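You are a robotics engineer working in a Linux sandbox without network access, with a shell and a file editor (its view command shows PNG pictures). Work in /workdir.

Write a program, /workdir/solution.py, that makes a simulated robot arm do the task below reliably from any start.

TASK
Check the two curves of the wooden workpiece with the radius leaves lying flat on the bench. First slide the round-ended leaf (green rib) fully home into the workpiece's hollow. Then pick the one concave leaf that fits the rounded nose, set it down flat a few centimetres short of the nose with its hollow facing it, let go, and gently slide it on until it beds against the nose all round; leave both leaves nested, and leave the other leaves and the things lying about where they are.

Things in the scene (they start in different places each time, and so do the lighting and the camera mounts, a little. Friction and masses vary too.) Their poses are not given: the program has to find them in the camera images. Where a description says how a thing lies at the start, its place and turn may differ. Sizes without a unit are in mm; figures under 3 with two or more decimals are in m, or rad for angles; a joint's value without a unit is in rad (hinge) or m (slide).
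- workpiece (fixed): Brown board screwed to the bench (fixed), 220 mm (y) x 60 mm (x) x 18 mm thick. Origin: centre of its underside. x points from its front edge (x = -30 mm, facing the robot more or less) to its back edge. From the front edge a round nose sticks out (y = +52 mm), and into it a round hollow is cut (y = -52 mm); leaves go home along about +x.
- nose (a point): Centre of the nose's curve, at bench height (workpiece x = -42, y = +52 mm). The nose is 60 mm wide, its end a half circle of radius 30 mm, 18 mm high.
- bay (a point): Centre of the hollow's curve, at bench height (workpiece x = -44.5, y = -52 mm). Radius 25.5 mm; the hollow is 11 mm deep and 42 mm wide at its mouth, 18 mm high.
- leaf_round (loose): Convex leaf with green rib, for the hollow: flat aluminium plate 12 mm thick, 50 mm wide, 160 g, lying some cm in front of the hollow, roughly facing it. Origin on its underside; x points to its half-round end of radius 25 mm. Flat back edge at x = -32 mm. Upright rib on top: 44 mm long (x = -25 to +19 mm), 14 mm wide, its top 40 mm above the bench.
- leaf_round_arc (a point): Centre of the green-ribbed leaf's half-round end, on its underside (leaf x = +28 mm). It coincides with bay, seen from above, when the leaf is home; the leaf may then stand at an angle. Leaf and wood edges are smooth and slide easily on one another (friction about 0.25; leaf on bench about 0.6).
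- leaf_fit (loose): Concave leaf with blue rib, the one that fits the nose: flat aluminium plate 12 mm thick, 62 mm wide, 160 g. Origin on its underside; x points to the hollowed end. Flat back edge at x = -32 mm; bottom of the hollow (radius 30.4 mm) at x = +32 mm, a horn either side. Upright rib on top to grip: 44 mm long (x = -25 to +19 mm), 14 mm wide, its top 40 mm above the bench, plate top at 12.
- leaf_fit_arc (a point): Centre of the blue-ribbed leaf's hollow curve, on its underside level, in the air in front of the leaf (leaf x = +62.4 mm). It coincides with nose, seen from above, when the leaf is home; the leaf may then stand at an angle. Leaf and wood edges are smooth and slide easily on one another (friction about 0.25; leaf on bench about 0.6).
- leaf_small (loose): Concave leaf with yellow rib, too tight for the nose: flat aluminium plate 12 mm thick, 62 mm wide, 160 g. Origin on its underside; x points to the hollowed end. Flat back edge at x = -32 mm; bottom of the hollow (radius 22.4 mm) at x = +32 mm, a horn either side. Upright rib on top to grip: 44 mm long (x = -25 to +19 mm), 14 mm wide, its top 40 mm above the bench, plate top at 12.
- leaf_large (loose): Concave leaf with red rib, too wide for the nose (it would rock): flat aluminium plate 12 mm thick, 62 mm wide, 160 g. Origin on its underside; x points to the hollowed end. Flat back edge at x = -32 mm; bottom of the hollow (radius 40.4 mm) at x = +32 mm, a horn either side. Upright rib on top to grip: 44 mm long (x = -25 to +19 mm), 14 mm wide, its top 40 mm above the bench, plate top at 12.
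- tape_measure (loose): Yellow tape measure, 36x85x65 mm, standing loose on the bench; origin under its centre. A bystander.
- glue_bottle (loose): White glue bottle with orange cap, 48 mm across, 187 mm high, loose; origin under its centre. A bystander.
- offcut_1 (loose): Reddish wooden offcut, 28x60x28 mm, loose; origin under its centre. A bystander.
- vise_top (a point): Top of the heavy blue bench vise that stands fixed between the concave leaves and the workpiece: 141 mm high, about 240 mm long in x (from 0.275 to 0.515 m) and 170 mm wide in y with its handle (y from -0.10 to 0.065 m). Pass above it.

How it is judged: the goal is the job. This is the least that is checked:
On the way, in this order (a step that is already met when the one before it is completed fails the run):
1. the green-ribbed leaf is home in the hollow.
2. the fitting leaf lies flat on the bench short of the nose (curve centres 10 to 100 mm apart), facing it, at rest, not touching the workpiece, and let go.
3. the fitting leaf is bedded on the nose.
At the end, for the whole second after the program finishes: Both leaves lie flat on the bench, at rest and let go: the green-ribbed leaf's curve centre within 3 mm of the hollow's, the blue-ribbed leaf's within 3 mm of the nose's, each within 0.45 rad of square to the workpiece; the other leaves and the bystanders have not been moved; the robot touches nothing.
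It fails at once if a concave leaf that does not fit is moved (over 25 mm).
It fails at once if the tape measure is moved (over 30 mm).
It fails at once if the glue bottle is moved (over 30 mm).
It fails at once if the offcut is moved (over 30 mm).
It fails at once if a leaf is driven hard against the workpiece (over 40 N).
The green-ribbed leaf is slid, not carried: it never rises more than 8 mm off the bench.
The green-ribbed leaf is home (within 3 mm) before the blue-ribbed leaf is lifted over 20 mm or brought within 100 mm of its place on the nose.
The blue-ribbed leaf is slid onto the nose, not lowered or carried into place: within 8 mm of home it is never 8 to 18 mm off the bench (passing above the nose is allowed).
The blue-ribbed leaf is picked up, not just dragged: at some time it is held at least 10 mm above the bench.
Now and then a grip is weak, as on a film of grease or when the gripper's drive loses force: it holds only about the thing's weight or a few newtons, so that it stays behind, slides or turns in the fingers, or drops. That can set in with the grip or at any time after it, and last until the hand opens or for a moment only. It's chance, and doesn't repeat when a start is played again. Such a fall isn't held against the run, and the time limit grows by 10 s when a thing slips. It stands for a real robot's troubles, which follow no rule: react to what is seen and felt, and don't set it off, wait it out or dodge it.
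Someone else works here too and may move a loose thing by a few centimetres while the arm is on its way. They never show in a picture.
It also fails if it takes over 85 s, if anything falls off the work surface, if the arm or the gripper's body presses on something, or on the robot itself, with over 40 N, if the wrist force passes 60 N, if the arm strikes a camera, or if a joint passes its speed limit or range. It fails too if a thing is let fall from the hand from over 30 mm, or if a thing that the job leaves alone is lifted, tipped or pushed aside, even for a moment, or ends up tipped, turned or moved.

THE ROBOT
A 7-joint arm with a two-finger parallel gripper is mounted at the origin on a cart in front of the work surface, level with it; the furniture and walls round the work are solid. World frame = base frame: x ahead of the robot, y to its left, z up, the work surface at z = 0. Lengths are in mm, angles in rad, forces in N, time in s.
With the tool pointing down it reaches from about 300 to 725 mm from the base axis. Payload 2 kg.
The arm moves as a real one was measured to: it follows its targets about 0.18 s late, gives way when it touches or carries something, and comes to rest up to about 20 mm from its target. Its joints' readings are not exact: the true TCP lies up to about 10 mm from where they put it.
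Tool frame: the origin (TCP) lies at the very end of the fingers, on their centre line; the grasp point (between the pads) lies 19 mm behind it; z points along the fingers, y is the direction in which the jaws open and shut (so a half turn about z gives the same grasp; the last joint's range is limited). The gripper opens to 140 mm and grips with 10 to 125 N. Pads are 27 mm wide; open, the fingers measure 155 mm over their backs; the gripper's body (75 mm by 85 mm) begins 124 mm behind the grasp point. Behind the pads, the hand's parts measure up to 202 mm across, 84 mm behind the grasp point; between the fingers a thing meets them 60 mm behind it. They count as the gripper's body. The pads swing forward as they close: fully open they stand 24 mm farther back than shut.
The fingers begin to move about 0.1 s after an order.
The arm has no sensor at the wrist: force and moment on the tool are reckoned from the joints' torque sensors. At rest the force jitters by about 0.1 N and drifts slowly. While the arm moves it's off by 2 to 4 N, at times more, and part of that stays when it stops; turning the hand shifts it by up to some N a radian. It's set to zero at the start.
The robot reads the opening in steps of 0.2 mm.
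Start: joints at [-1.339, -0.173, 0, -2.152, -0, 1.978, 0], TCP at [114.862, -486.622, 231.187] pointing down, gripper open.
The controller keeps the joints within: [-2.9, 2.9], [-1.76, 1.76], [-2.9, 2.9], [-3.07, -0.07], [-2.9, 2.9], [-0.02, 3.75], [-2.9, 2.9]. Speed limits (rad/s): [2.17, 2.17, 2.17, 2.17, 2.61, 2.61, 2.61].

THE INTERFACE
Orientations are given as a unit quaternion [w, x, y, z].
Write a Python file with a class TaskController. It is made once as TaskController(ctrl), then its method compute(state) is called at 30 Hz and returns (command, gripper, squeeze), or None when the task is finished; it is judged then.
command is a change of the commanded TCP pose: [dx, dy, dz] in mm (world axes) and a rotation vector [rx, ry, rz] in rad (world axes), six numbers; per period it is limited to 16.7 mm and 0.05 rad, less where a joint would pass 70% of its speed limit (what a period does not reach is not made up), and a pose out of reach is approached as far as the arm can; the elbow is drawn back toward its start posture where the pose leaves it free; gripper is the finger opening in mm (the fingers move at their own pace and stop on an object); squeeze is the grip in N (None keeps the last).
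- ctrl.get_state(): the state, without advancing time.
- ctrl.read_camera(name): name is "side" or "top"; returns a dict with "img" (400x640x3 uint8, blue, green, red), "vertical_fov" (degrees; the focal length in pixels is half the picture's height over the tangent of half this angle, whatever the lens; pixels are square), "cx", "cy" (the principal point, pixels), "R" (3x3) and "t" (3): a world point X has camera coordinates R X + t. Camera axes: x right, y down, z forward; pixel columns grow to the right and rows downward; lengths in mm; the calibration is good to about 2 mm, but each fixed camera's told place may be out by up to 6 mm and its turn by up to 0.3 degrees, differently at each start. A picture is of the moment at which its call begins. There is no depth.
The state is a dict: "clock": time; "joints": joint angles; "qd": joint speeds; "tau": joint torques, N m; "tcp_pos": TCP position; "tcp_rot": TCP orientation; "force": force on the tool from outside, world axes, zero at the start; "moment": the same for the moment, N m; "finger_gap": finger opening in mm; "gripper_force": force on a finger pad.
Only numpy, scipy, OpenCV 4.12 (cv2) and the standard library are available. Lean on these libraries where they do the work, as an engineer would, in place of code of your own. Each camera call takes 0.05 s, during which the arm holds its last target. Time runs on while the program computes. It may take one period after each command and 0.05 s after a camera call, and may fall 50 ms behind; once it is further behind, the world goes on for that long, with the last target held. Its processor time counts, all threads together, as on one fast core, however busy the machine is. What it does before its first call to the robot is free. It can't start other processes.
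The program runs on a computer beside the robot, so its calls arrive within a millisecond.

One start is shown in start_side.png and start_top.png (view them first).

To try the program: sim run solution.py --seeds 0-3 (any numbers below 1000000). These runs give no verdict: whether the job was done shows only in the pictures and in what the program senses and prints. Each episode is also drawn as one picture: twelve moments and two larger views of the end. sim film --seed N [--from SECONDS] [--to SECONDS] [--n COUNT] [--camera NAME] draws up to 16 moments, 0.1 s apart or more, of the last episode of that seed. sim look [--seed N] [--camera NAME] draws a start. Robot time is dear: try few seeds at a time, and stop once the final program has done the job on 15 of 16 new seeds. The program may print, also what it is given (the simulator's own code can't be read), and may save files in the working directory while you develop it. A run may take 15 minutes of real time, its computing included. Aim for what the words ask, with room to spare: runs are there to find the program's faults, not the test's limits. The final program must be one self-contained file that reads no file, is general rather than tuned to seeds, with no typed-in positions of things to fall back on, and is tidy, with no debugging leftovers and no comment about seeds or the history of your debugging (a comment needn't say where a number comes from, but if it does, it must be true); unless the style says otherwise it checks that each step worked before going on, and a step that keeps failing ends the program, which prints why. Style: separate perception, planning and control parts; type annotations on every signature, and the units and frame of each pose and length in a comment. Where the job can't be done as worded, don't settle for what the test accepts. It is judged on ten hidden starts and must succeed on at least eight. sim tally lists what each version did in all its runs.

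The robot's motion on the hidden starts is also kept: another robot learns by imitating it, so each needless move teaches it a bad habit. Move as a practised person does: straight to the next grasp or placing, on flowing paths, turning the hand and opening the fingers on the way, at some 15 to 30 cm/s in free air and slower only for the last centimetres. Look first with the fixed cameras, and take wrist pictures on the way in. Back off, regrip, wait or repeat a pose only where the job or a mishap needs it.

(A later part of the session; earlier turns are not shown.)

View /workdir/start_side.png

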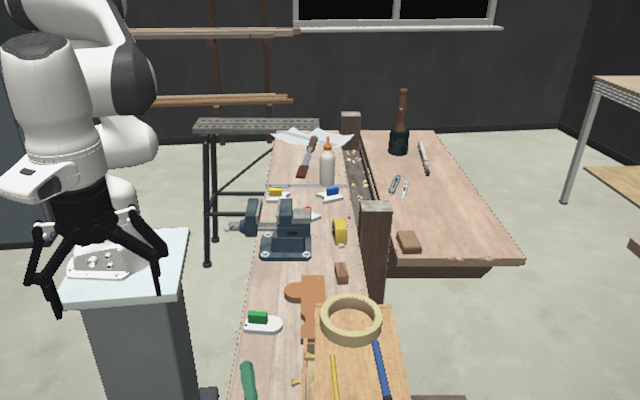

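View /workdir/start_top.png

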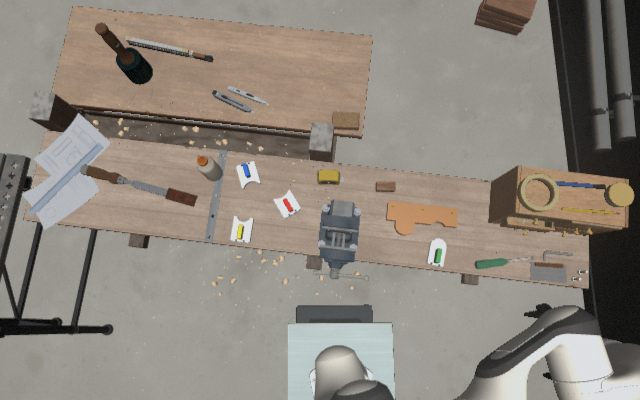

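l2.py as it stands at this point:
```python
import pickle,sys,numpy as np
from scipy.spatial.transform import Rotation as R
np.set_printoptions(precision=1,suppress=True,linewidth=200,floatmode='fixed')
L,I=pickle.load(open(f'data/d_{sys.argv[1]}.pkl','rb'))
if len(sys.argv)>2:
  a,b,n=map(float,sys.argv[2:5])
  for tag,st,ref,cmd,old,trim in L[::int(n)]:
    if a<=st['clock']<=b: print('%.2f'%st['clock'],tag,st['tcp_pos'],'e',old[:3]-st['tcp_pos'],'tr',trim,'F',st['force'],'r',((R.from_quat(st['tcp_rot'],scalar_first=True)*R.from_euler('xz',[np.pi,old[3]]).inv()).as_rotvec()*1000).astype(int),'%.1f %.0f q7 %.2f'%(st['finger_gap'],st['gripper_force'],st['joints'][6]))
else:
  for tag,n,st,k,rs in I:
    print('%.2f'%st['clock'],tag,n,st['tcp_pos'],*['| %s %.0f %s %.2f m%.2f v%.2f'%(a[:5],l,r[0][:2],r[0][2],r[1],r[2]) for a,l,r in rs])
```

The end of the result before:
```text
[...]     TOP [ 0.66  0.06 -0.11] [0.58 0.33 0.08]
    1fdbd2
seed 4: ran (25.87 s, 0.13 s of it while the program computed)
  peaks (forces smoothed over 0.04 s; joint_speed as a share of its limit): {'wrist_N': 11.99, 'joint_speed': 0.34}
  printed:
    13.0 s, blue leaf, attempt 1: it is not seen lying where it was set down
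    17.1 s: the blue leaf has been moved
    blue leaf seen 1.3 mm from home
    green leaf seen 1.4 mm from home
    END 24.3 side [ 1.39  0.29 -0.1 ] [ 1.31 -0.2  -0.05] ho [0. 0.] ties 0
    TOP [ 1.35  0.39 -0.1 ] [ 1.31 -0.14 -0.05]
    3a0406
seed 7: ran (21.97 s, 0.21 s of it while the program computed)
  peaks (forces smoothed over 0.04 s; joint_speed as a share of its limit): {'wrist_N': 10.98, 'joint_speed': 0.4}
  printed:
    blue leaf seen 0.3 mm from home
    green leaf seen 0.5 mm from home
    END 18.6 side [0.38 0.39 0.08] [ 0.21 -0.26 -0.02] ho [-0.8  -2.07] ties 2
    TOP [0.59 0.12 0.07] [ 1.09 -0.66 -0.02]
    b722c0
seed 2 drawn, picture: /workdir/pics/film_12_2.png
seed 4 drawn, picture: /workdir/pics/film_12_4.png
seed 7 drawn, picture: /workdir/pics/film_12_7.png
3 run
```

```bash
cd /workdir; python3 l2.py 1fdbd2; python3 l2.py 1fdbd2 0 19 4; python3 l2.py 3a0406
```

View /workdir/pics/film_12_2.png

```text
0.00  top [ 114.5 -485.0  229.5]
0.05  side [ 114.5 -485.0  229.5] | workp 0 [ 555.9 -212.1] -0.42 m1.00 v1.00 | green 0 [ 429.8 -208.9] -0.61 m0.97 v1.00 | green 0 [ 427.5 -203.1] -0.61 m0.92 v1.00 | blue  0 [511.1 134.9] 0.13 m0.97 v1.00 | blue  0 [0.0 0.0] 0.00 m0.00 v0.00
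0.68 nest/reach top [ 129.3 -473.9  219.7] | green 0 [ 429.8 -208.9] -0.61 m0.97 v1.00
1.00 nest/reach top [ 189.9 -424.1  199.4] | green 0 [ 429.8 -209.0] -0.61 m0.97 v1.00
1.32 nest/reach top [ 246.3 -369.2  172.5] | green 0 [ 429.8 -208.9] -0.61 m0.97 v1.00
1.63 nest/reach top [ 304.8 -315.1  148.0] | green 0 [ 429.8 -208.9] -0.61 m0.97 v1.00
1.95 nest/reach side [ 360.6 -264.1  116.4] | green 0 [ 427.5 -203.1] -0.61 m0.92 v1.00
2.27 nest/reach side [ 410.1 -213.6   76.4] | green 0 [ 427.5 -203.0] -0.61 m0.92 v1.00
3.28 nest/grip/wait side [ 427.3 -207.7   20.3] | green 0 [ 431.7 -200.2] -0.61 m0.96 v0.76
5.23 nest/slide side [ 466.8 -232.4   19.8] | green 0 [ 467.9 -221.5] -0.54 m0.96 v0.59
6.22 fetch/reach top [ 469.6 -229.7   73.1] | blue  0 [511.1 134.9] 0.13 m0.97 v1.00
6.53 fetch/reach top [ 473.6 -187.6  154.0] | blue  0 [511.1 134.9] 0.13 m0.97 v1.00
6.85 fetch/reach top [ 484.3 -110.5  180.1] | blue  0 [511.1 134.9] 0.13 m0.97 v1.00
7.17 fetch/reach side [493.6 -26.2 184.6] | blue  0 [ 585.9 -474.7] -1.64 m0.76 v0.20
7.48 fetch/reach side [493.4  54.7 184.1] | blue  0 [ 585.9 -474.8] -1.63 m0.75 v0.20
7.80 fetch/reach side [499.0 108.2 176.9] | blue  0 [ 585.8 -474.8] -1.64 m0.76 v0.20
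8.12 fetch/reach side [508.6 128.9 108.9] | blue  0 [ 586.0 -474.9] -1.64 m0.76 v0.20
8.87 fetch/reach/wait top [504.0 132.9  21.7] | green 0 [ 470.6 -227.5] -0.52 m0.96 v0.95
11.85 fetch/carry side [ 439.5 -129.7  109.2] | blue  89 [ 461.9 -116.6] -0.19 m0.96 v0.82
14.03 rise side [ 419.9 -126.3  106.8] | blue  0 [ 439.7 -121.5] -0.24 m0.94 v1.00
15.52 nest/grip/wait side [ 436.3 -132.3   22.5] | blue  0 [ 440.2 -121.5] -0.24 m0.95 v0.78
17.30 nest/slide side [ 474.2 -130.3   23.1] | blue  0 [ 477.4 -119.1] -0.37 m0.94 v0.69
18.62 rise side [ 475.2 -130.6  107.4] | blue  0 [ 477.2 -118.6] -0.38 m0.95 v0.92
18.67 rise side [ 474.7 -130.5  106.9] | green 0 [ 467.5 -220.9] -0.54 m0.92 v0.85
18.72 rise top [ 474.3 -130.4  106.7] | blue  0 [0.0 0.0] 0.00 m0.00 v0.00
20.77 find_from_top/follow top [444.7 155.6 202.2] | blue  0 [ 480.6 -126.8] -0.34 m0.97 v0.96
20.82 find_from_top/follow top [444.5 156.3 203.7] | green 0 [ 470.5 -227.5] -0.53 m0.96 v0.95
0.00 nest/reach [ 114.5 -485.0  229.5] e [0.0 0.0 0.0] tr [0.0 0.0 0.0] F [0.0 0.0 0.0] r [3 0 0] 140.0 0 q7 0.00
0.42 nest/reach [ 114.5 -484.9  229.4] e [ 2.1  1.7 -0.7] tr [ 0.6  0.5 -0.1] F [-0.1 -0.3  0.1] r [3 0 0] 134.1 0 q7 -0.00
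0.55 nest/reach [ 117.3 -481.8  226.4] e [2.4 1.4 1.1] tr [ 1.0  0.8 -0.1] F [-1.2 -1.0  1.0] r [8 2 5] 101.0 0 q7 0.00
0.68 nest/reach [ 129.3 -473.9  219.7] e [4.5 6.0 2.2] tr [ 0.9  0.6 -0.1] F [-0.1 -0.6 -0.1] r [11  6 11] 67.7 0 q7 0.01
0.87 nest/reach [ 161.2 -449.7  208.9] e [ 5.5 11.0 -0.3] tr [ 0.7  0.5 -0.1] F [-1.2 -2.0  0.2] r [ 11   9 -11] 64.0 0 q7 0.03
1.00 nest/reach [ 189.9 -424.1  199.4] e [ 0.1  6.1 -0.5] tr [ 0.6  0.5 -0.1] F [-0.1 -1.1  0.9] r [ 9  7 -8] 64.0 0 q7 0.03
1.18 nest/reach [ 224.3 -388.9  183.6] e [ 2.3  3.4 -0.5] tr [ 0.5  0.4 -0.0] F [-1.0 -1.6  1.5] r [  5  11 -13] 64.0 0 q7 0.03
1.32 nest/reach [ 246.3 -369.2  172.5] e [3.4 4.2 0.2] tr [ 0.4  0.3 -0.0] F [-0.9 -0.7  1.0] r [  3   9 -19] 64.0 0 q7 0.03
1.50 nest/reach [ 280.5 -337.9  157.8] e [ 5.5  5.1 -2.1] tr [ 0.4  0.3 -0.0] F [ 0.5 -1.4 -0.7] r [  1   9 -24] 64.0 0 q7 0.03
1.63 nest/reach [ 304.8 -315.1  148.0] e [ 4.1  2.7 -3.6] tr [ 0.3  0.2 -0.0] F [-0.9 -1.4  0.1] r [ -4   7 -15] 64.0 0 q7 0.02
1.82 nest/reach [ 337.5 -283.4  130.7] e [ 7.2  2.7 -5.1] tr [ 0.3  0.2 -0.0] F [-1.0 -0.1 -2.1] r [ -7   6 -15] 64.0 0 q7 0.02
1.95 nest/reach [ 360.6 -264.1  116.4] e [ 6.5  3.3 -3.9] tr [ 0.2  0.2 -0.0] F [-0.2  0.7 -0.3] r [ -6   2 -12] 64.0 0 q7 0.02
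2.13 nest/reach [ 391.9 -230.7   91.9] e [ 9.3  0.3 -2.5] tr [ 0.2  0.1 -0.0] F [-0.7  0.3 -0.7] r [ 3 -2 -3] 64.0 0 q7 0.03
2.27 nest/reach [ 410.1 -213.6   76.4] e [ 7.9 -2.0 -2.5] tr [ 0.6  0.0 -0.1] F [-0.7  1.7  0.8] r [ 1 -1  8] 64.0 0 q7 0.08
2.45 nest/reach [ 425.6 -201.5   55.9] e [ 1.8 -5.7 -3.5] tr [ 1.4 -1.1 -0.4] F [1.0 1.8 0.6] r [2 0 9] 64.0 0 q7 0.14
2.58 nest/reach [ 427.0 -204.2   41.4] e [ 0.3 -3.0 -2.8] tr [ 1.6 -2.4 -0.9] F [ 0.3  1.8 -1.1] r [5 0 7] 64.0 0 q7 0.15
2.72 nest/reach [ 425.4 -209.4   28.4] e [2.0 2.2 0.4] tr [ 2.0 -2.2 -1.1] F [ 0.6 -0.6  0.8] r [8 0 4] 64.0 0 q7 0.15
2.85 nest/grip/wait [ 425.5 -208.4   21.0] e [1.9 1.2 2.9] tr [ 2.4 -1.8 -0.9] F [ 0.5  0.1 -0.2] r [11  2  4] 64.0 0 q7 0.16
2.98 nest/grip/wait [ 428.0 -204.3   20.0] e [-0.6 -2.9  2.0] tr [ 2.4 -1.8 -0.9] F [ 1.2  0.9 -1.2] r [10  2  6] 50.0 0 q7 0.16
3.12 nest/grip/wait [ 428.4 -204.2   20.0] e [-1.0 -3.1  2.0] tr [ 2.4 -1.8 -0.9] F [2.1 3.0 1.7] r [9 2 7] 16.6 4 q7 0.17
3.25 nest/grip/wait [ 427.5 -207.3   20.3] e [-0.2  0.0  1.7] tr [ 2.4 -1.8 -0.9] F [ 1.7 -0.0 -0.8] r [7 1 1] 11.7 50 q7 0.17
3.43 nest/slide/follow [ 427.3 -207.5   20.2] e [-0.0 -0.2  0.1] tr [ 2.4 -1.8 -0.9] F [ 1.4 -0.1  2.8] r [6 2 1] 11.7 51 q7 0.17
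3.57 nest/slide/follow [ 427.6 -207.7   20.2] e [ 2.7 -2.0 -1.5] tr [ 2.4 -1.8 -0.9] F [1.2 0.8 1.4] r [ 4  2 -1] 11.7 51 q7 0.17
3.70 nest/slide/follow [ 430.3 -209.8   20.2] e [ 6.4 -4.8 -1.5] tr [ 2.4 -1.8 -0.9] F [0.3 1.0 1.5] r [  0   1 -18] 11.7 51 q7 0.16
3.83 nest/slide/follow [ 439.1 -215.3   20.4] e [ 3.9 -4.2 -1.6] tr [ 2.4 -1.8 -0.9] F [-1.0  2.0  3.2] r [  0  -4 -20] 11.7 51 q7 0.13
3.97 nest/slide [ 449.0 -222.5   20.5] e [ 0.3 -1.2 -1.7] tr [ 2.4 -1.8 -0.9] F [-0.2  1.3  4.7] r [ -1 -12 -18] 11.7 51 q7 0.09
4.10 nest/slide [ 453.8 -226.1   20.4] e [-0.2  0.1 -1.7] tr [ 2.4 -1.8 -0.9] F [0.6 0.6 4.6] r [ -1 -11 -15] 11.7 51 q7 0.08
4.23 nest/slide [ 456.4 -226.5   20.4] e [ 0.3 -0.9 -1.6] tr [ 2.4 -1.8 -0.9] F [-0.5  0.8  5.0] r [ -1  -9 -12] 11.7 51 q7 0.08
4.37 nest/slide [ 459.0 -227.1   20.4] e [ 1.1 -1.7 -1.6] tr [ 2.4 -1.8 -0.9] F [0.5 1.1 4.8] r [ -2  -9 -10] 11.7 51 q7 0.08
4.50 nest/slide [ 462.3 -228.6   20.5] e [ 1.2 -1.5 -1.7] tr [ 2.4 -1.8 -0.9] F [0.8 2.3 5.0] r [ -2  -9 -10] 11.7 51 q7 0.08
4.63 nest/slide [ 463.6 -230.0   20.2] e [ 3.5 -1.4 -1.5] tr [ 2.4 -1.8 -0.9] F [-0.8  2.3  6.5] r [  0  -4 -11] 11.7 51 q7 0.08
4.77 nest/slide [ 464.5 -230.7   19.9] e [ 6.1 -2.0 -1.2] tr [ 2.4 -1.8 -0.9] F [-1.8  2.6  6.4] r [  1   0 -11] 11.7 52 q7 0.08
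4.90 nest/slide [ 466.2 -231.7   19.6] e [ 7.7 -2.7 -0.8] tr [ 2.4 -1.8 -0.9] F [-2.3  2.4  6.1] r [  1   2 -11] 11.7 52 q7 0.08
5.03 nest/slide [ 466.7 -232.2   19.6] e [10.3 -3.8 -0.8] tr [ 2.4 -1.8 -0.9] F [-4.7  3.8  7.6] r [  4   8 -11] 11.7 53 q7 0.08
5.17 nest/slide [ 466.8 -232.4   19.8] e [11.9 -4.6 -1.0] tr [ 2.4 -1.8 -0.9] F [-5.4  4.4  8.3] r [  4  13 -11] 11.7 53 q7 0.08
5.35 nest/let_go/wait [ 466.8 -232.4   19.7] e [0.0 0.0 0.0] tr [ 2.4 -1.8 -0.9] F [-6.3  5.0  9.5] r [  3  14 -10] 11.7 53 q7 0.08
5.48 nest/let_go/wait [ 466.3 -232.3   19.5] e [ 0.5 -0.0  0.3] tr [ 2.4 -1.8 -0.9] F [-1.3  3.8  7.7] r [ 3 13 -8] 11.7 53 q7 0.08
5.62 fetch/reach [ 468.6 -234.1   19.0] e [-1.8  1.7  0.7] tr [ 2.2 -1.7 -0.9] F [1.7 1.6 2.2] r [-1  3 -8] 37.6 0 q7 0.08
5.75 fetch/reach [ 468.5 -234.6   18.8] e [-1.7  2.2  1.0] tr [ 1.7 -1.0 -0.7] F [1.7 1.4 2.4] r [-2  3 -8] 37.9 0 q7 0.08
5.88 fetch/reach [ 468.8 -234.2   19.0] e [-2.0  1.9  5.1] tr [ 1.1 -0.3 -0.3] F [1.5 1.4 1.8] r [-3  3 -7] 37.9 0 q7 0.08
6.02 fetch/reach [ 469.5 -234.1   26.5] e [-2.6  2.3 14.1] tr [ 0.9 -0.3 -0.2] F [ 1.2  1.8 -0.5] r [-5  1 -7] 43.8 0 q7 0.08
6.15 fetch/reach [ 468.5 -232.0   52.7] e [-1.3  3.6 16.7] tr [ 0.8 -0.2 -0.2] F [ 1.1  1.2 -1.5] r [-4  7 -9] 64.0 0 q7 0.08
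6.33 fetch/reach [ 472.7 -221.0  111.6] e [-3.8  8.3  6.2] tr [ 0.6 -0.2 -0.2] F [ 2.8 -0.8  0.6] r [ -9   0 -12] 64.0 0 q7 0.07
6.47 fetch/reach [ 473.6 -202.6  143.2] e [-2.7  9.4  2.1] tr [ 0.5 -0.2 -0.1] F [-1.8 -0.4  0.2] r [-11  -6 -22] 64.0 0 q7 0.06
6.65 fetch/reach [ 476.9 -157.9  167.7] e [-1.7  5.1  5.5] tr [ 0.5 -0.1 -0.1] F [-0.4  3.3  0.8] r [ -7  -1 -14] 64.0 0 q7 0.05
6.78 fetch/reach [ 481.9 -128.3  176.8] e [-3.2  7.9  5.6] tr [ 0.4 -0.1 -0.1] F [ 1.6 -0.4 -0.7] r [ -7  -2 -11] 64.0 0 q7 0.05
6.97 fetch/reach [488.9 -76.7 184.1] e [-5.0  5.8  1.9] tr [ 0.3 -0.1 -0.1] F [0.2 3.3 0.5] r [-2 -3  3] 64.0 0 q7 0.06
7.10 fetch/reach [492.6 -44.5 185.0] e [-5.1  7.4  1.0] tr [ 0.3 -0.1 -0.1] F [-0.9 -0.3  0.0] r [-3 -4  4] 64.0 0 q7 0.07
7.28 fetch/reach [494.1   7.5 184.0] e [-1.3  5.2  2.0] tr [ 0.2 -0.1 -0.1] F [-1.8  3.2  1.1] r [-5 -2  2] 64.0 0 q7 0.10
7.42 fetch/reach [492.9  38.3 183.7] e [3.4 8.1 2.3] tr [ 0.2 -0.1 -0.0] F [-0.5  2.0 -0.2] r [-8 -2  0] 64.0 0 q7 0.11
7.60 fetch/reach [496.2  82.2 185.1] e [4.4 3.8 0.8] tr [0.8 0.5 0.0] F [-0.8  3.3  0.5] r [-5 -7  5] 64.0 0 q7 0.13
7.73 fetch/reach [498.0 101.3 182.4] e [ 4.2  0.6 -2.3] tr [1.3 0.9 0.0] F [-0.8  1.8 -0.1] r [ 0 -3  6] 64.0 0 q7 0.14
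7.92 fetch/reach [504.0 118.2 159.6] e [ 0.2  1.8 -9.2] tr [1.1 0.7 0.0] F [ 0.2  1.7 -0.5] r [  6   0 -10] 64.0 0 q7 0.14
8.05 fetch/reach [508.0 125.6 130.2] e [ -3.2   1.1 -12.7] tr [0.9 0.6 0.0] F [1.1 2.9 2.8] r [  4  -1 -19] 64.0 0 q7 0.14
8.23 fetch/reach [503.8 133.1  70.1] e [ 1.5 -3.0  0.5] tr [1.0 0.3 0.0] F [-2.1  2.5 -2.4] r [6 5 6] 64.0 0 q7 0.14
8.37 fetch/reach [500.6 132.3  43.5] e [ 4.7 -2.0  6.0] tr [ 2.0 -0.4  0.5] F [-1.6  2.3 -1.9] r [ 9 16 10] 64.0 0 q7 0.14
8.50 fetch/reach [505.7 128.4  34.3] e [-0.4  1.9  1.2] tr [ 2.5 -0.2  1.0] F [ 0.9  0.8 -0.8] r [7 7 4] 64.0 0 q7 0.15
8.63 fetch/reach [507.0 128.9  30.6] e [-1.7  1.4 -3.6] tr [1.9 0.5 0.7] F [ 0.2  0.4 -0.0] r [6 4 4] 64.0 0 q7 0.16
8.77 fetch/reach/wait [505.1 132.3  25.6] e [ 0.2 -2.0 -2.3] tr [1.7 0.2 0.2] F [-0.2  0.9 -0.9] r [6 6 6] 64.0 0 q7 0.16
8.95 fetch/grip/wait [504.2 131.5  20.1] e [ 1.1 -1.2  1.9] tr [ 1.9 -0.2  0.1] F [ 0.9  1.4 -1.3] r [6 8 5] 64.0 0 q7 0.16
9.08 fetch/grip/wait [505.0 128.8  19.8] e [0.3 1.5 2.2] tr [ 1.9 -0.2  0.1] F [ 0.7  1.3 -0.6] r [4 7 0] 50.0 0 q7 0.16
9.22 fetch/grip/wait [505.1 128.7  19.7] e [0.1 1.6 2.3] tr [ 1.9 -0.2  0.1] F [ 0.6  1.1 -0.6] r [3 7 1] 16.6 0 q7 0.16
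9.35 fetch/grip/wait [505.3 130.0  20.0] e [-0.0  0.3  2.0] tr [ 1.9 -0.2  0.1] F [ 0.9  1.3 -0.5] r [1 5 4] 11.5 51 q7 0.16
9.48 fetch/carry [505.3 130.0  19.9] e [-0.0  0.1  0.1] tr [ 1.9 -0.2  0.1] F [-0.4  1.9  2.9] r [0 5 5] 11.5 51 q7 0.16
9.62 fetch/carry [505.4 129.9  20.0] e [-0.2  0.2  2.5] tr [ 1.9 -0.2  0.1] F [-0.2  1.7 -0.8] r [-1  4  6] 11.5 51 q7 0.16
9.75 fetch/carry [506.8 128.4  22.5] e [-1.5  1.6 13.0] tr [ 1.9 -0.2  0.1] F [ 0.1  1.5 -3.8] r [-2  1  3] 11.5 51 q7 0.16
9.88 fetch/carry [507.0 126.4  40.4] e [-1.9  3.1 20.9] tr [ 1.9 -0.2  0.1] F [-0.7  1.3 -7.1] r [-5  6 -8] 11.5 51 q7 0.16
10.02 fetch/carry [508.8 125.4  80.9] e [-4.1  2.3 16.6] tr [ 1.9 -0.2  0.1] F [-0.9  1.9 -3.3] r [ -8   7 -12] 11.5 51 q7 0.15
10.15 fetch/carry [509.4 123.1 128.4] e [-5.7  0.8  6.2] tr [ 1.9 -0.2  0.1] F [-0.3  1.7 -2.8] r [-8 -3 -6] 11.5 51 q7 0.15
10.28 fetch/carry [504.6 115.2 166.2] e [-2.7  1.4  4.7] tr [ 1.9 -0.2  0.1] F [-0.8  2.1 -2.0] r [-9 -6  2] 11.5 50 q7 0.15
10.42 fetch/carry [500.4 103.2 190.2] e [-1.5  1.6  6.9] tr [ 1.9 -0.2  0.1] F [-0.7  1.6 -1.5] r [-10  -4   1] 11.5 50 q7 0.15
10.55 fetch/carry [499.2  90.0 202.1] e [-3.9  0.6  5.2] tr [ 1.9 -0.2  0.1] F [-1.4  1.5 -2.2] r [-9 -4 -7] 11.5 50 q7 0.15
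10.68 fetch/carry [497.8  72.3 205.3] e [-7.9 -3.5  2.7] tr [ 1.9 -0.2  0.1] F [ 1.0  4.5 -1.8] r [-7  0 -6] 11.5 50 q7 0.13
10.82 fetch/carry [491.6  41.8 202.7] e [-10.1  -6.4   5.3] tr [ 1.9 -0.2  0.1] F [ 0.5  2.0 -2.7] r [-3  7 -2] 11.5 51 q7 0.09
10.95 fetch/carry [480.0   2.0 200.9] e [-7.6 -2.8  7.1] tr [ 1.9 -0.2  0.1] F [ 0.9  0.4 -4.2] r [ 4 13 -8] 11.5 50 q7 0.04
11.08 fetch/carry [468.8 -37.3 203.4] e [-5.5  0.3  4.6] tr [ 1.9 -0.2  0.1] F [ 0.5  0.6 -1.9] r [  6   9 -10] 11.5 50 q7 0.00
11.22 fetch/carry [459.4 -68.6 205.6] e [-4.6 -2.3  2.4] tr [ 1.9 -0.2  0.1] F [-0.6  1.2 -0.8] r [ 4  4 -9] 11.5 50 q7 -0.03
11.35 fetch/carry [451.9 -91.0 204.0] e [-2.7 -2.6  3.2] tr [ 1.9 -0.2  0.1] F [ 0.0  0.5 -1.2] r [  6   6 -10] 11.5 50 q7 -0.06
11.48 fetch/carry [ 446.0 -106.6  197.1] e [-0.6 -2.0 -0.3] tr [ 1.9 -0.2  0.1] F [-0.7 -0.1 -0.3] r [  8   8 -12] 11.5 50 q7 -0.07
11.62 fetch/carry [ 444.5 -117.4  178.3] e [-2.2 -3.3 -7.5] tr [ 1.9 -0.2  0.1] F [-0.8  1.9 -0.5] r [ 6 -3 -9] 11.5 51 q7 -0.08
11.75 fetch/carry [ 442.3 -125.3  142.2] e [-1.7 -2.6 -7.7] tr [ 1.9 -0.2  0.1] F [ 1.3  1.2 -0.2] r [ 3 -5  2] 11.5 50 q7 -0.08
11.93 fetch/carry [ 437.7 -132.1   83.1] e [1.9 0.6 0.8] tr [ 1.9 -0.2  0.1] F [-0.2  1.1 -2.4] r [-2  9  7] 11.5 50 q7 -0.08
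12.07 fetch/carry [ 434.6 -133.1   55.1] e [0.9 2.0 7.2] tr [ 1.9 -0.2  0.1] F [ 2.5  0.5 -4.0] r [-5 20  5] 11.5 50 q7 -0.08
12.20 fetch/carry [ 428.7 -131.2   44.2] e [-5.1  2.4  8.9] tr [ 1.9 -0.2  0.1] F [ 1.1  1.3 -3.3] r [-3 18  2] 11.5 50 q7 -0.08
12.33 fetch/carry [ 422.1 -130.2   38.8] e [-1.4  2.0  2.3] tr [ 1.9 -0.2  0.1] F [ 1.3  1.0 -2.0] r [-3 14  0] 11.5 51 q7 -0.08
12.47 fetch/carry [ 417.9 -129.3   32.3] e [ 2.7  1.2 -1.2] tr [ 1.9 -0.2  0.1] F [ 0.3  0.8 -2.0] r [-4  8 -2] 11.5 51 q7 -0.08
12.60 fetch/carry [ 417.7 -128.2   25.9] e [ 3.0  0.0 -0.7] tr [ 1.9 -0.2  0.1] F [ 0.7  0.4 -2.5] r [-3  6 -3] 11.5 51 q7 -0.08
12.73 let_go/wait [ 418.0 -127.7   19.4] e [0.0 0.0 0.0] tr [ 1.9 -0.2  0.1] F [-5.1 -0.2 28.6] r [-4  8 -3] 11.5 54 q7 -0.08
12.87 let_go/wait [ 419.1 -128.5   19.4] e [-1.1  0.8 -0.1] tr [ 1.9 -0.2  0.1] F [-0.4  1.2  2.2] r [-4  5 -5] 11.5 51 q7 -0.08
13.00 let_go/wait [ 419.0 -128.5   19.3] e [-1.0  0.8  0.0] tr [ 1.9 -0.2  0.1] F [-0.2  0.5 -0.1] r [-4  5 -5] 17.4 0 q7 -0.08
13.13 rise [ 418.7 -128.9   19.3] e [-0.7  1.2  0.1] tr [ 1.7 -0.0  0.1] F [-0.2  0.3  0.1] r [-4  6 -6] 37.9 0 q7 -0.08
13.27 rise [ 418.7 -129.0   19.3] e [-0.7  1.3  0.4] tr [1.5 0.4 0.1] F [-0.3  0.3  0.2] r [-5  6 -6] 37.9 0 q7 -0.08
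13.40 rise [ 419.5 -128.7   20.2] e [-1.4  1.0  6.5] tr [1.2 0.6 0.4] F [-0.4 -0.1 -0.7] r [-5  4 -5] 37.9 0 q7 -0.08
13.53 rise [ 419.8 -127.9   30.8] e [-1.8  0.2 15.5] tr [1.0 0.5 0.4] F [-1.4  0.9 -1.9] r [-3  4 -5] 37.9 0 q7 -0.08
13.67 rise [ 420.7 -127.3   59.3] e [-2.7 -0.4 14.2] tr [0.8 0.5 0.7] F [ 2.1  1.7 -1.6] r [ 1  7 -5] 37.9 0 q7 -0.08
13.80 rise [ 423.5 -127.6   91.1] e [-5.5 -0.1  0.4] tr [-0.3  0.4  1.2] F [1.8 1.1 0.1] r [ 1 -6 -6] 37.9 0 q7 -0.08
13.93 rise [ 421.8 -126.8  106.2] e [-3.7 -0.9 -4.2] tr [-1.6  0.3  0.8] F [1.4 1.1 0.0] r [  1 -14  -7] 37.9 0 q7 -0.08
14.12 nest/reach [ 418.9 -126.2  106.3] e [-0.9 -1.5  2.4] tr [-2.3 -0.2  0.6] F [ 1.3  1.4 -1.9] r [ 2 -6 -7] 37.9 0 q7 -0.08
14.25 nest/reach [ 418.5 -126.4  106.2] e [ 0.3 -1.4  2.1] tr [-2.4 -0.7  1.1] F [ 1.7  1.4 -1.5] r [ 2 -5 -7] 43.8 0 q7 -0.08
14.38 nest/reach [ 418.1 -126.8  104.1] e [ 4.6 -1.8 -4.1] tr [-2.0 -0.8  1.1] F [0.8 1.7 0.1] r [ 2 -2 -4] 64.0 0 q7 -0.08
14.52 nest/reach [ 424.6 -129.3   91.0] e [  6.4  -0.7 -12.1] tr [-1.7 -0.7  0.9] F [0.8 1.7 1.0] r [-1 -8  7] 64.0 0 q7 -0.08
14.65 nest/reach [ 431.6 -132.2   62.4] e [ 4.5  1.2 -8.8] tr [-1.1 -0.6  0.3] F [2.0 1.8 0.7] r [-6 -7 18] 64.0 0 q7 -0.07
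14.78 nest/reach [ 431.0 -131.7   32.3] e [5.2 0.8 5.3] tr [ 0.2 -0.3  0.3] F [-0.4  2.1 -2.7] r [-2  8 12] 64.0 0 q7 -0.07
14.92 nest/reach [ 430.7 -131.2   19.4] e [5.5 0.2 8.8] tr [ 1.1 -0.2  1.0] F [-0.6  1.4 -2.1] r [ 0 14 11] 64.0 0 q7 -0.07
15.05 nest/grip/wait [ 434.1 -131.9   21.3] e [2.1 1.0 2.5] tr [ 1.8 -0.1  1.5] F [-0.8  2.4 -0.1] r [-2  8 11] 64.0 0 q7 -0.07
15.18 nest/grip/wait [ 435.8 -132.3   22.3] e [ 0.3  1.4 -0.3] tr [ 1.8 -0.1  1.5] F [-1.7  2.3 -0.7] r [-3  5 11] 58.1 0 q7 -0.07
15.32 nest/grip/wait [ 435.9 -132.3   22.3] e [ 0.3  1.4 -0.3] tr [ 1.8 -0.1  1.5] F [-1.7  2.5 -0.6] r [-3  5 11] 25.0 0 q7 -0.07
15.45 nest/grip/wait [ 436.2 -132.3   22.5] e [-0.0  1.4 -0.5] tr [ 1.8 -0.1  1.5] F [-1.7  2.9  3.6] r [-3  4 11] 11.5 51 q7 -0.07
15.63 nest/slide/follow [ 436.2 -132.3   22.5] e [ 0.0 -0.0  0.0] tr [ 1.8 -0.1  1.5] F [-1.2  2.5  1.5] r [-3  4 11] 11.5 51 q7 -0.07
15.77 nest/slide/follow [ 436.3 -132.3   22.6] e [ 2.6  0.8 -1.5] tr [ 1.8 -0.1  1.5] F [-1.2  2.1  0.3] r [-3  3 12] 11.5 51 q7 -0.07
15.90 nest/slide/follow [ 438.6 -131.1   22.5] e [ 7.1  2.3 -1.5] tr [ 1.8 -0.1  1.5] F [-2.4  2.8  1.1] r [-3  3 13] 11.5 51 q7 -0.04
16.03 nest/slide/follow [ 447.0 -128.3   22.7] e [ 6.1  2.4 -1.7] tr [ 1.8 -0.1  1.5] F [-2.7  2.2  2.9] r [-5  0 19] 11.5 51 q7 0.01
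16.17 nest/slide [ 457.4 -126.9   22.8] e [ 2.3  1.7 -1.8] tr [ 1.8 -0.1  1.5] F [-1.3  2.2  3.6] r [-6 -6 19] 11.5 51 q7 0.05
16.30 nest/slide [ 463.1 -127.8   22.8] e [ 0.4  1.5 -1.8] tr [ 1.8 -0.1  1.5] F [-0.4  1.4  3.6] r [-7 -7 11] 11.5 51 q7 0.07
16.43 nest/slide [ 465.0 -128.4   22.8] e [ 1.8  0.5 -1.8] tr [ 1.8 -0.1  1.5] F [-0.8  2.0  2.7] r [-6 -4 11] 11.5 51 q7 0.07
16.57 nest/slide [ 467.9 -129.2   22.8] e [ 2.4 -0.2 -1.8] tr [ 1.8 -0.1  1.5] F [-0.6  2.1  2.8] r [-6 -5 11] 11.5 51 q7 0.07
16.70 nest/slide [ 471.7 -130.5   22.9] e [ 1.9 -0.6 -1.9] tr [ 1.8 -0.1  1.5] F [-0.9  3.1  3.0] r [-6 -6 10] 11.5 51 q7 0.07
16.83 nest/slide [ 472.2 -130.6   22.7] e [ 4.7 -2.2 -1.7] tr [ 1.8 -0.1  1.5] F [-3.0  3.8  3.8] r [-4  2  9] 11.5 51 q7 0.07
16.97 nest/slide [ 473.5 -130.4   22.8] e [ 6.8 -3.9 -1.7] tr [ 1.8 -0.1  1.5] F [-3.9  5.0  4.2] r [-2  4  8] 11.5 51 q7 0.07
17.10 nest/slide [ 474.0 -130.2   22.9] e [ 9.7 -5.6 -1.9] tr [ 1.8 -0.1  1.5] F [-6.4  5.0  5.2] r [-1  9  9] 11.5 51 q7 0.07
17.23 nest/slide [ 474.2 -130.3   23.1] e [11.1 -5.9 -2.1] tr [ 1.8 -0.1  1.5] F [-7.8  5.3  5.9] r [ 0 13  9] 11.5 51 q7 0.07
17.42 nest/let_go/wait [ 474.2 -130.3   23.2] e [-0.0  0.0 -0.0] tr [ 1.8 -0.1  1.5] F [-8.3  5.3  6.2] r [ 0 14  9] 11.5 51 q7 0.07
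17.55 nest/let_go/wait [ 473.8 -130.1   23.0] e [ 0.4 -0.2  0.2] tr [ 1.8 -0.1  1.5] F [-2.8  3.0  3.0] r [ 0 14  9] 11.5 51 q7 0.07
17.68 rise [ 476.2 -131.2   22.8] e [-2.0  0.9  0.3] tr [ 1.7 -0.0  1.5] F [ 0.4  0.8 -0.9] r [-2  4  8] 37.6 0 q7 0.07
17.82 rise [ 476.4 -131.8   22.9] e [-2.2  1.5  0.2] tr [0.9 0.4 1.6] F [ 0.2  0.8 -0.6] r [-2  3  7] 37.9 0 q7 0.07
17.95 rise [ 476.6 -131.9   23.3] e [-2.4  1.6  4.2] tr [0.2 0.9 2.0] F [-0.2  1.0 -1.5] r [-3  2  7] 37.9 0 q7 0.07
18.08 rise [ 477.0 -131.9   31.3] e [-2.8  1.5 12.7] tr [0.2 0.8 1.7] F [ 0.4  1.1 -1.6] r [-3  0  7] 37.9 0 q7 0.07
18.22 rise [ 475.8 -131.3   56.0] e [-1.7  0.9 14.6] tr [0.1 0.8 1.9] F [0.8 1.6 0.2] r [-1  4  6] 37.9 0 q7 0.07
18.35 rise [ 478.1 -131.6   87.9] e [-3.9  1.3  1.8] tr [-0.7  1.0  2.6] F [0.7 2.4 1.9] r [-2 -4  6] 37.9 0 q7 0.07
18.48 rise [ 477.4 -131.2  106.1] e [-3.2  0.9 -5.0] tr [-1.8  1.4  2.1] F [-1.0  2.3  2.0] r [ -3 -12   6] 37.9 0 q7 0.07
18.62 find_from_top/follow [ 475.2 -130.6  107.4] e [-1.0  0.3 -0.1] tr [-2.4  1.5  1.7] F [-0.8  2.5 -0.3] r [-2 -8  6] 37.9 0 q7 0.07
18.90 find_from_top/follow [ 474.1 -130.3  106.7] e [0.1 0.0 5.7] tr [-2.4  1.5  2.5] F [-0.4  2.1 -0.2] r [-1 -4  6] 37.9 0 q7 0.07
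0.00  top [ 114.5 -485.0  229.5]
0.05  side [ 114.5 -485.1  229.5] | workp 0 [ 556.5 -282.4] -0.43 m1.00 v1.00 | green 0 [ 429.2 -283.4] -0.55 m0.95 v1.00 | green 0 [ 433.9 -293.7] -0.58 m0.70 v0.97 | blue  0 [503.3 170.6] -0.14 m0.96 v1.00 | blue  0 [502.2 161.8] -0.16 m0.35 v1.00
0.63 nest/reach top [ 130.9 -476.1  219.9] | green 0 [ 429.2 -283.4] -0.55 m0.95 v1.00
0.95 nest/reach top [ 197.2 -436.0  195.2] | green 0 [ 429.2 -283.4] -0.55 m0.94 v1.00
1.27 nest/reach top [ 259.4 -390.1  167.5] | green 0 [ 429.2 -283.4] -0.55 m0.95 v1.00
1.58 nest/reach side [ 324.2 -346.9  138.6] | green 0 [ 433.8 -293.5] -0.58 m0.70 v0.97
1.90 nest/reach side [ 384.8 -301.8   97.0] | green 0 [ 433.8 -293.5] -0.58 m0.71 v0.97
3.12 nest/grip/wait side [ 425.4 -283.1   21.2] | green 0 [ 434.6 -290.9] -0.59 m0.63 v0.97
4.93 nest/slide side [ 465.7 -298.9   21.7] | green 0 [ 467.2 -299.8] -0.59 m0.31 v0.63
6.12 fetch/reach top [ 474.6 -263.9  134.2] | blue  0 [503.3 170.6] -0.14 m0.96 v1.00
6.43 fetch/reach top [ 480.9 -187.8  165.9] | blue  0 [503.4 170.6] -0.14 m0.96 v1.00
6.75 fetch/reach top [ 487.3 -104.9  184.6] | blue  0 [503.4 170.6] -0.14 m0.96 v1.00
7.07 fetch/reach top [489.8 -20.0 182.7] | blue  0 [503.9 171.0] -0.13 m0.78 v0.97
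7.38 fetch/reach side [489.1  61.2 183.4] | blue  0 [ 584.0 -492.1] 1.48 m0.25 v0.20
7.70 fetch/reach side [493.3 137.3 167.8] | blue  0 [ 585.3 -511.6] 1.55 m0.35 v0.19
8.02 fetch/reach side [501.9 168.6  94.0] | blue  0 [ 585.8 -512.4] 1.51 m0.38 v0.19
8.67 fetch/reach/wait top [500.2 171.6  24.3] | green 0 [ 471.7 -297.3] -0.53 m0.95 v0.95
11.72 fetch/carry side [ 451.5 -174.4  119.2] | blue  99 [ 458.8 -179.0] -0.42 m0.69 v1.00
12.97 fetch/let_go/wait side [ 450.1 -178.5   20.2] | blue  0 [ 455.4 -184.4] -0.44 m0.61 v1.00
14.05 rise side [ 452.5 -177.8  107.2] | blue  0 [ 457.2 -184.1] -0.46 m0.75 v1.00
14.10 rise top [ 451.9 -177.5  106.6] | blue  0 [0.0 0.0] 0.00 m0.00 v0.00
16.12 find/find_from_top/follow top [461.1 100.1 200.8] | blue  0 [ 453.0 -174.6] -0.45 m0.98 v1.00
16.73 nest/reach top [457.4  62.9 183.2] | blue  0 [ 453.0 -174.6] -0.45 m0.98 v1.00
17.05 nest/reach side [459.5 -27.5 184.1] | blue  0 [ 457.2 -184.1] -0.46 m0.76 v1.00
17.37 nest/reach side [ 448.9 -105.0  185.0] | blue  0 [ 457.2 -184.1] -0.46 m0.76 v1.00
17.68 nest/reach side [ 450.8 -155.0  173.6] | blue  0 [ 457.2 -184.1] -0.46 m0.76 v1.00
18.00 nest/reach side [ 456.4 -182.7   98.0] | blue  0 [ 457.2 -184.1] -0.46 m0.77 v1.00
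19.12 nest/grip/wait side [ 454.3 -182.5   20.4] | blue  0 [ 456.0 -185.5] -0.49 m0.63 v1.00
20.97 nest/slide side [ 487.5 -195.1   20.5] | blue  0 [ 488.8 -197.6] -0.50 m0.60 v0.91
22.28 rise side [ 489.6 -193.9  106.7] | blue  0 [ 489.2 -199.1] -0.48 m0.73 v0.90
22.33 rise top [ 489.0 -193.8  106.0] | blue  0 [0.0 0.0] 0.00 m0.00 v0.00
24.32 confirm/find_from_top/follow top [463.0  97.9 197.5] | blue  0 [ 485.6 -189.6] -0.48 m0.97 v0.95
24.37 confirm/find_from_top/follow side [462.7  98.6 200.4] | green 0 [ 476.2 -307.9] -0.60 m0.48 v0.53
24.42 confirm/find_from_top/follow top [462.3  99.3 202.7] | green 0 [ 471.7 -297.3] -0.53 m0.95 v0.95
24.47 confirm/find_from_top/follow top [462.0 100.0 204.3] | blue  0 [ 485.6 -189.6] -0.48 m0.97 v0.95
24.52 confirm/find_from_top/follow top [461.7 100.6 205.0] | green 0 [ 471.7 -297.3] -0.53 m0.95 v0.95
```

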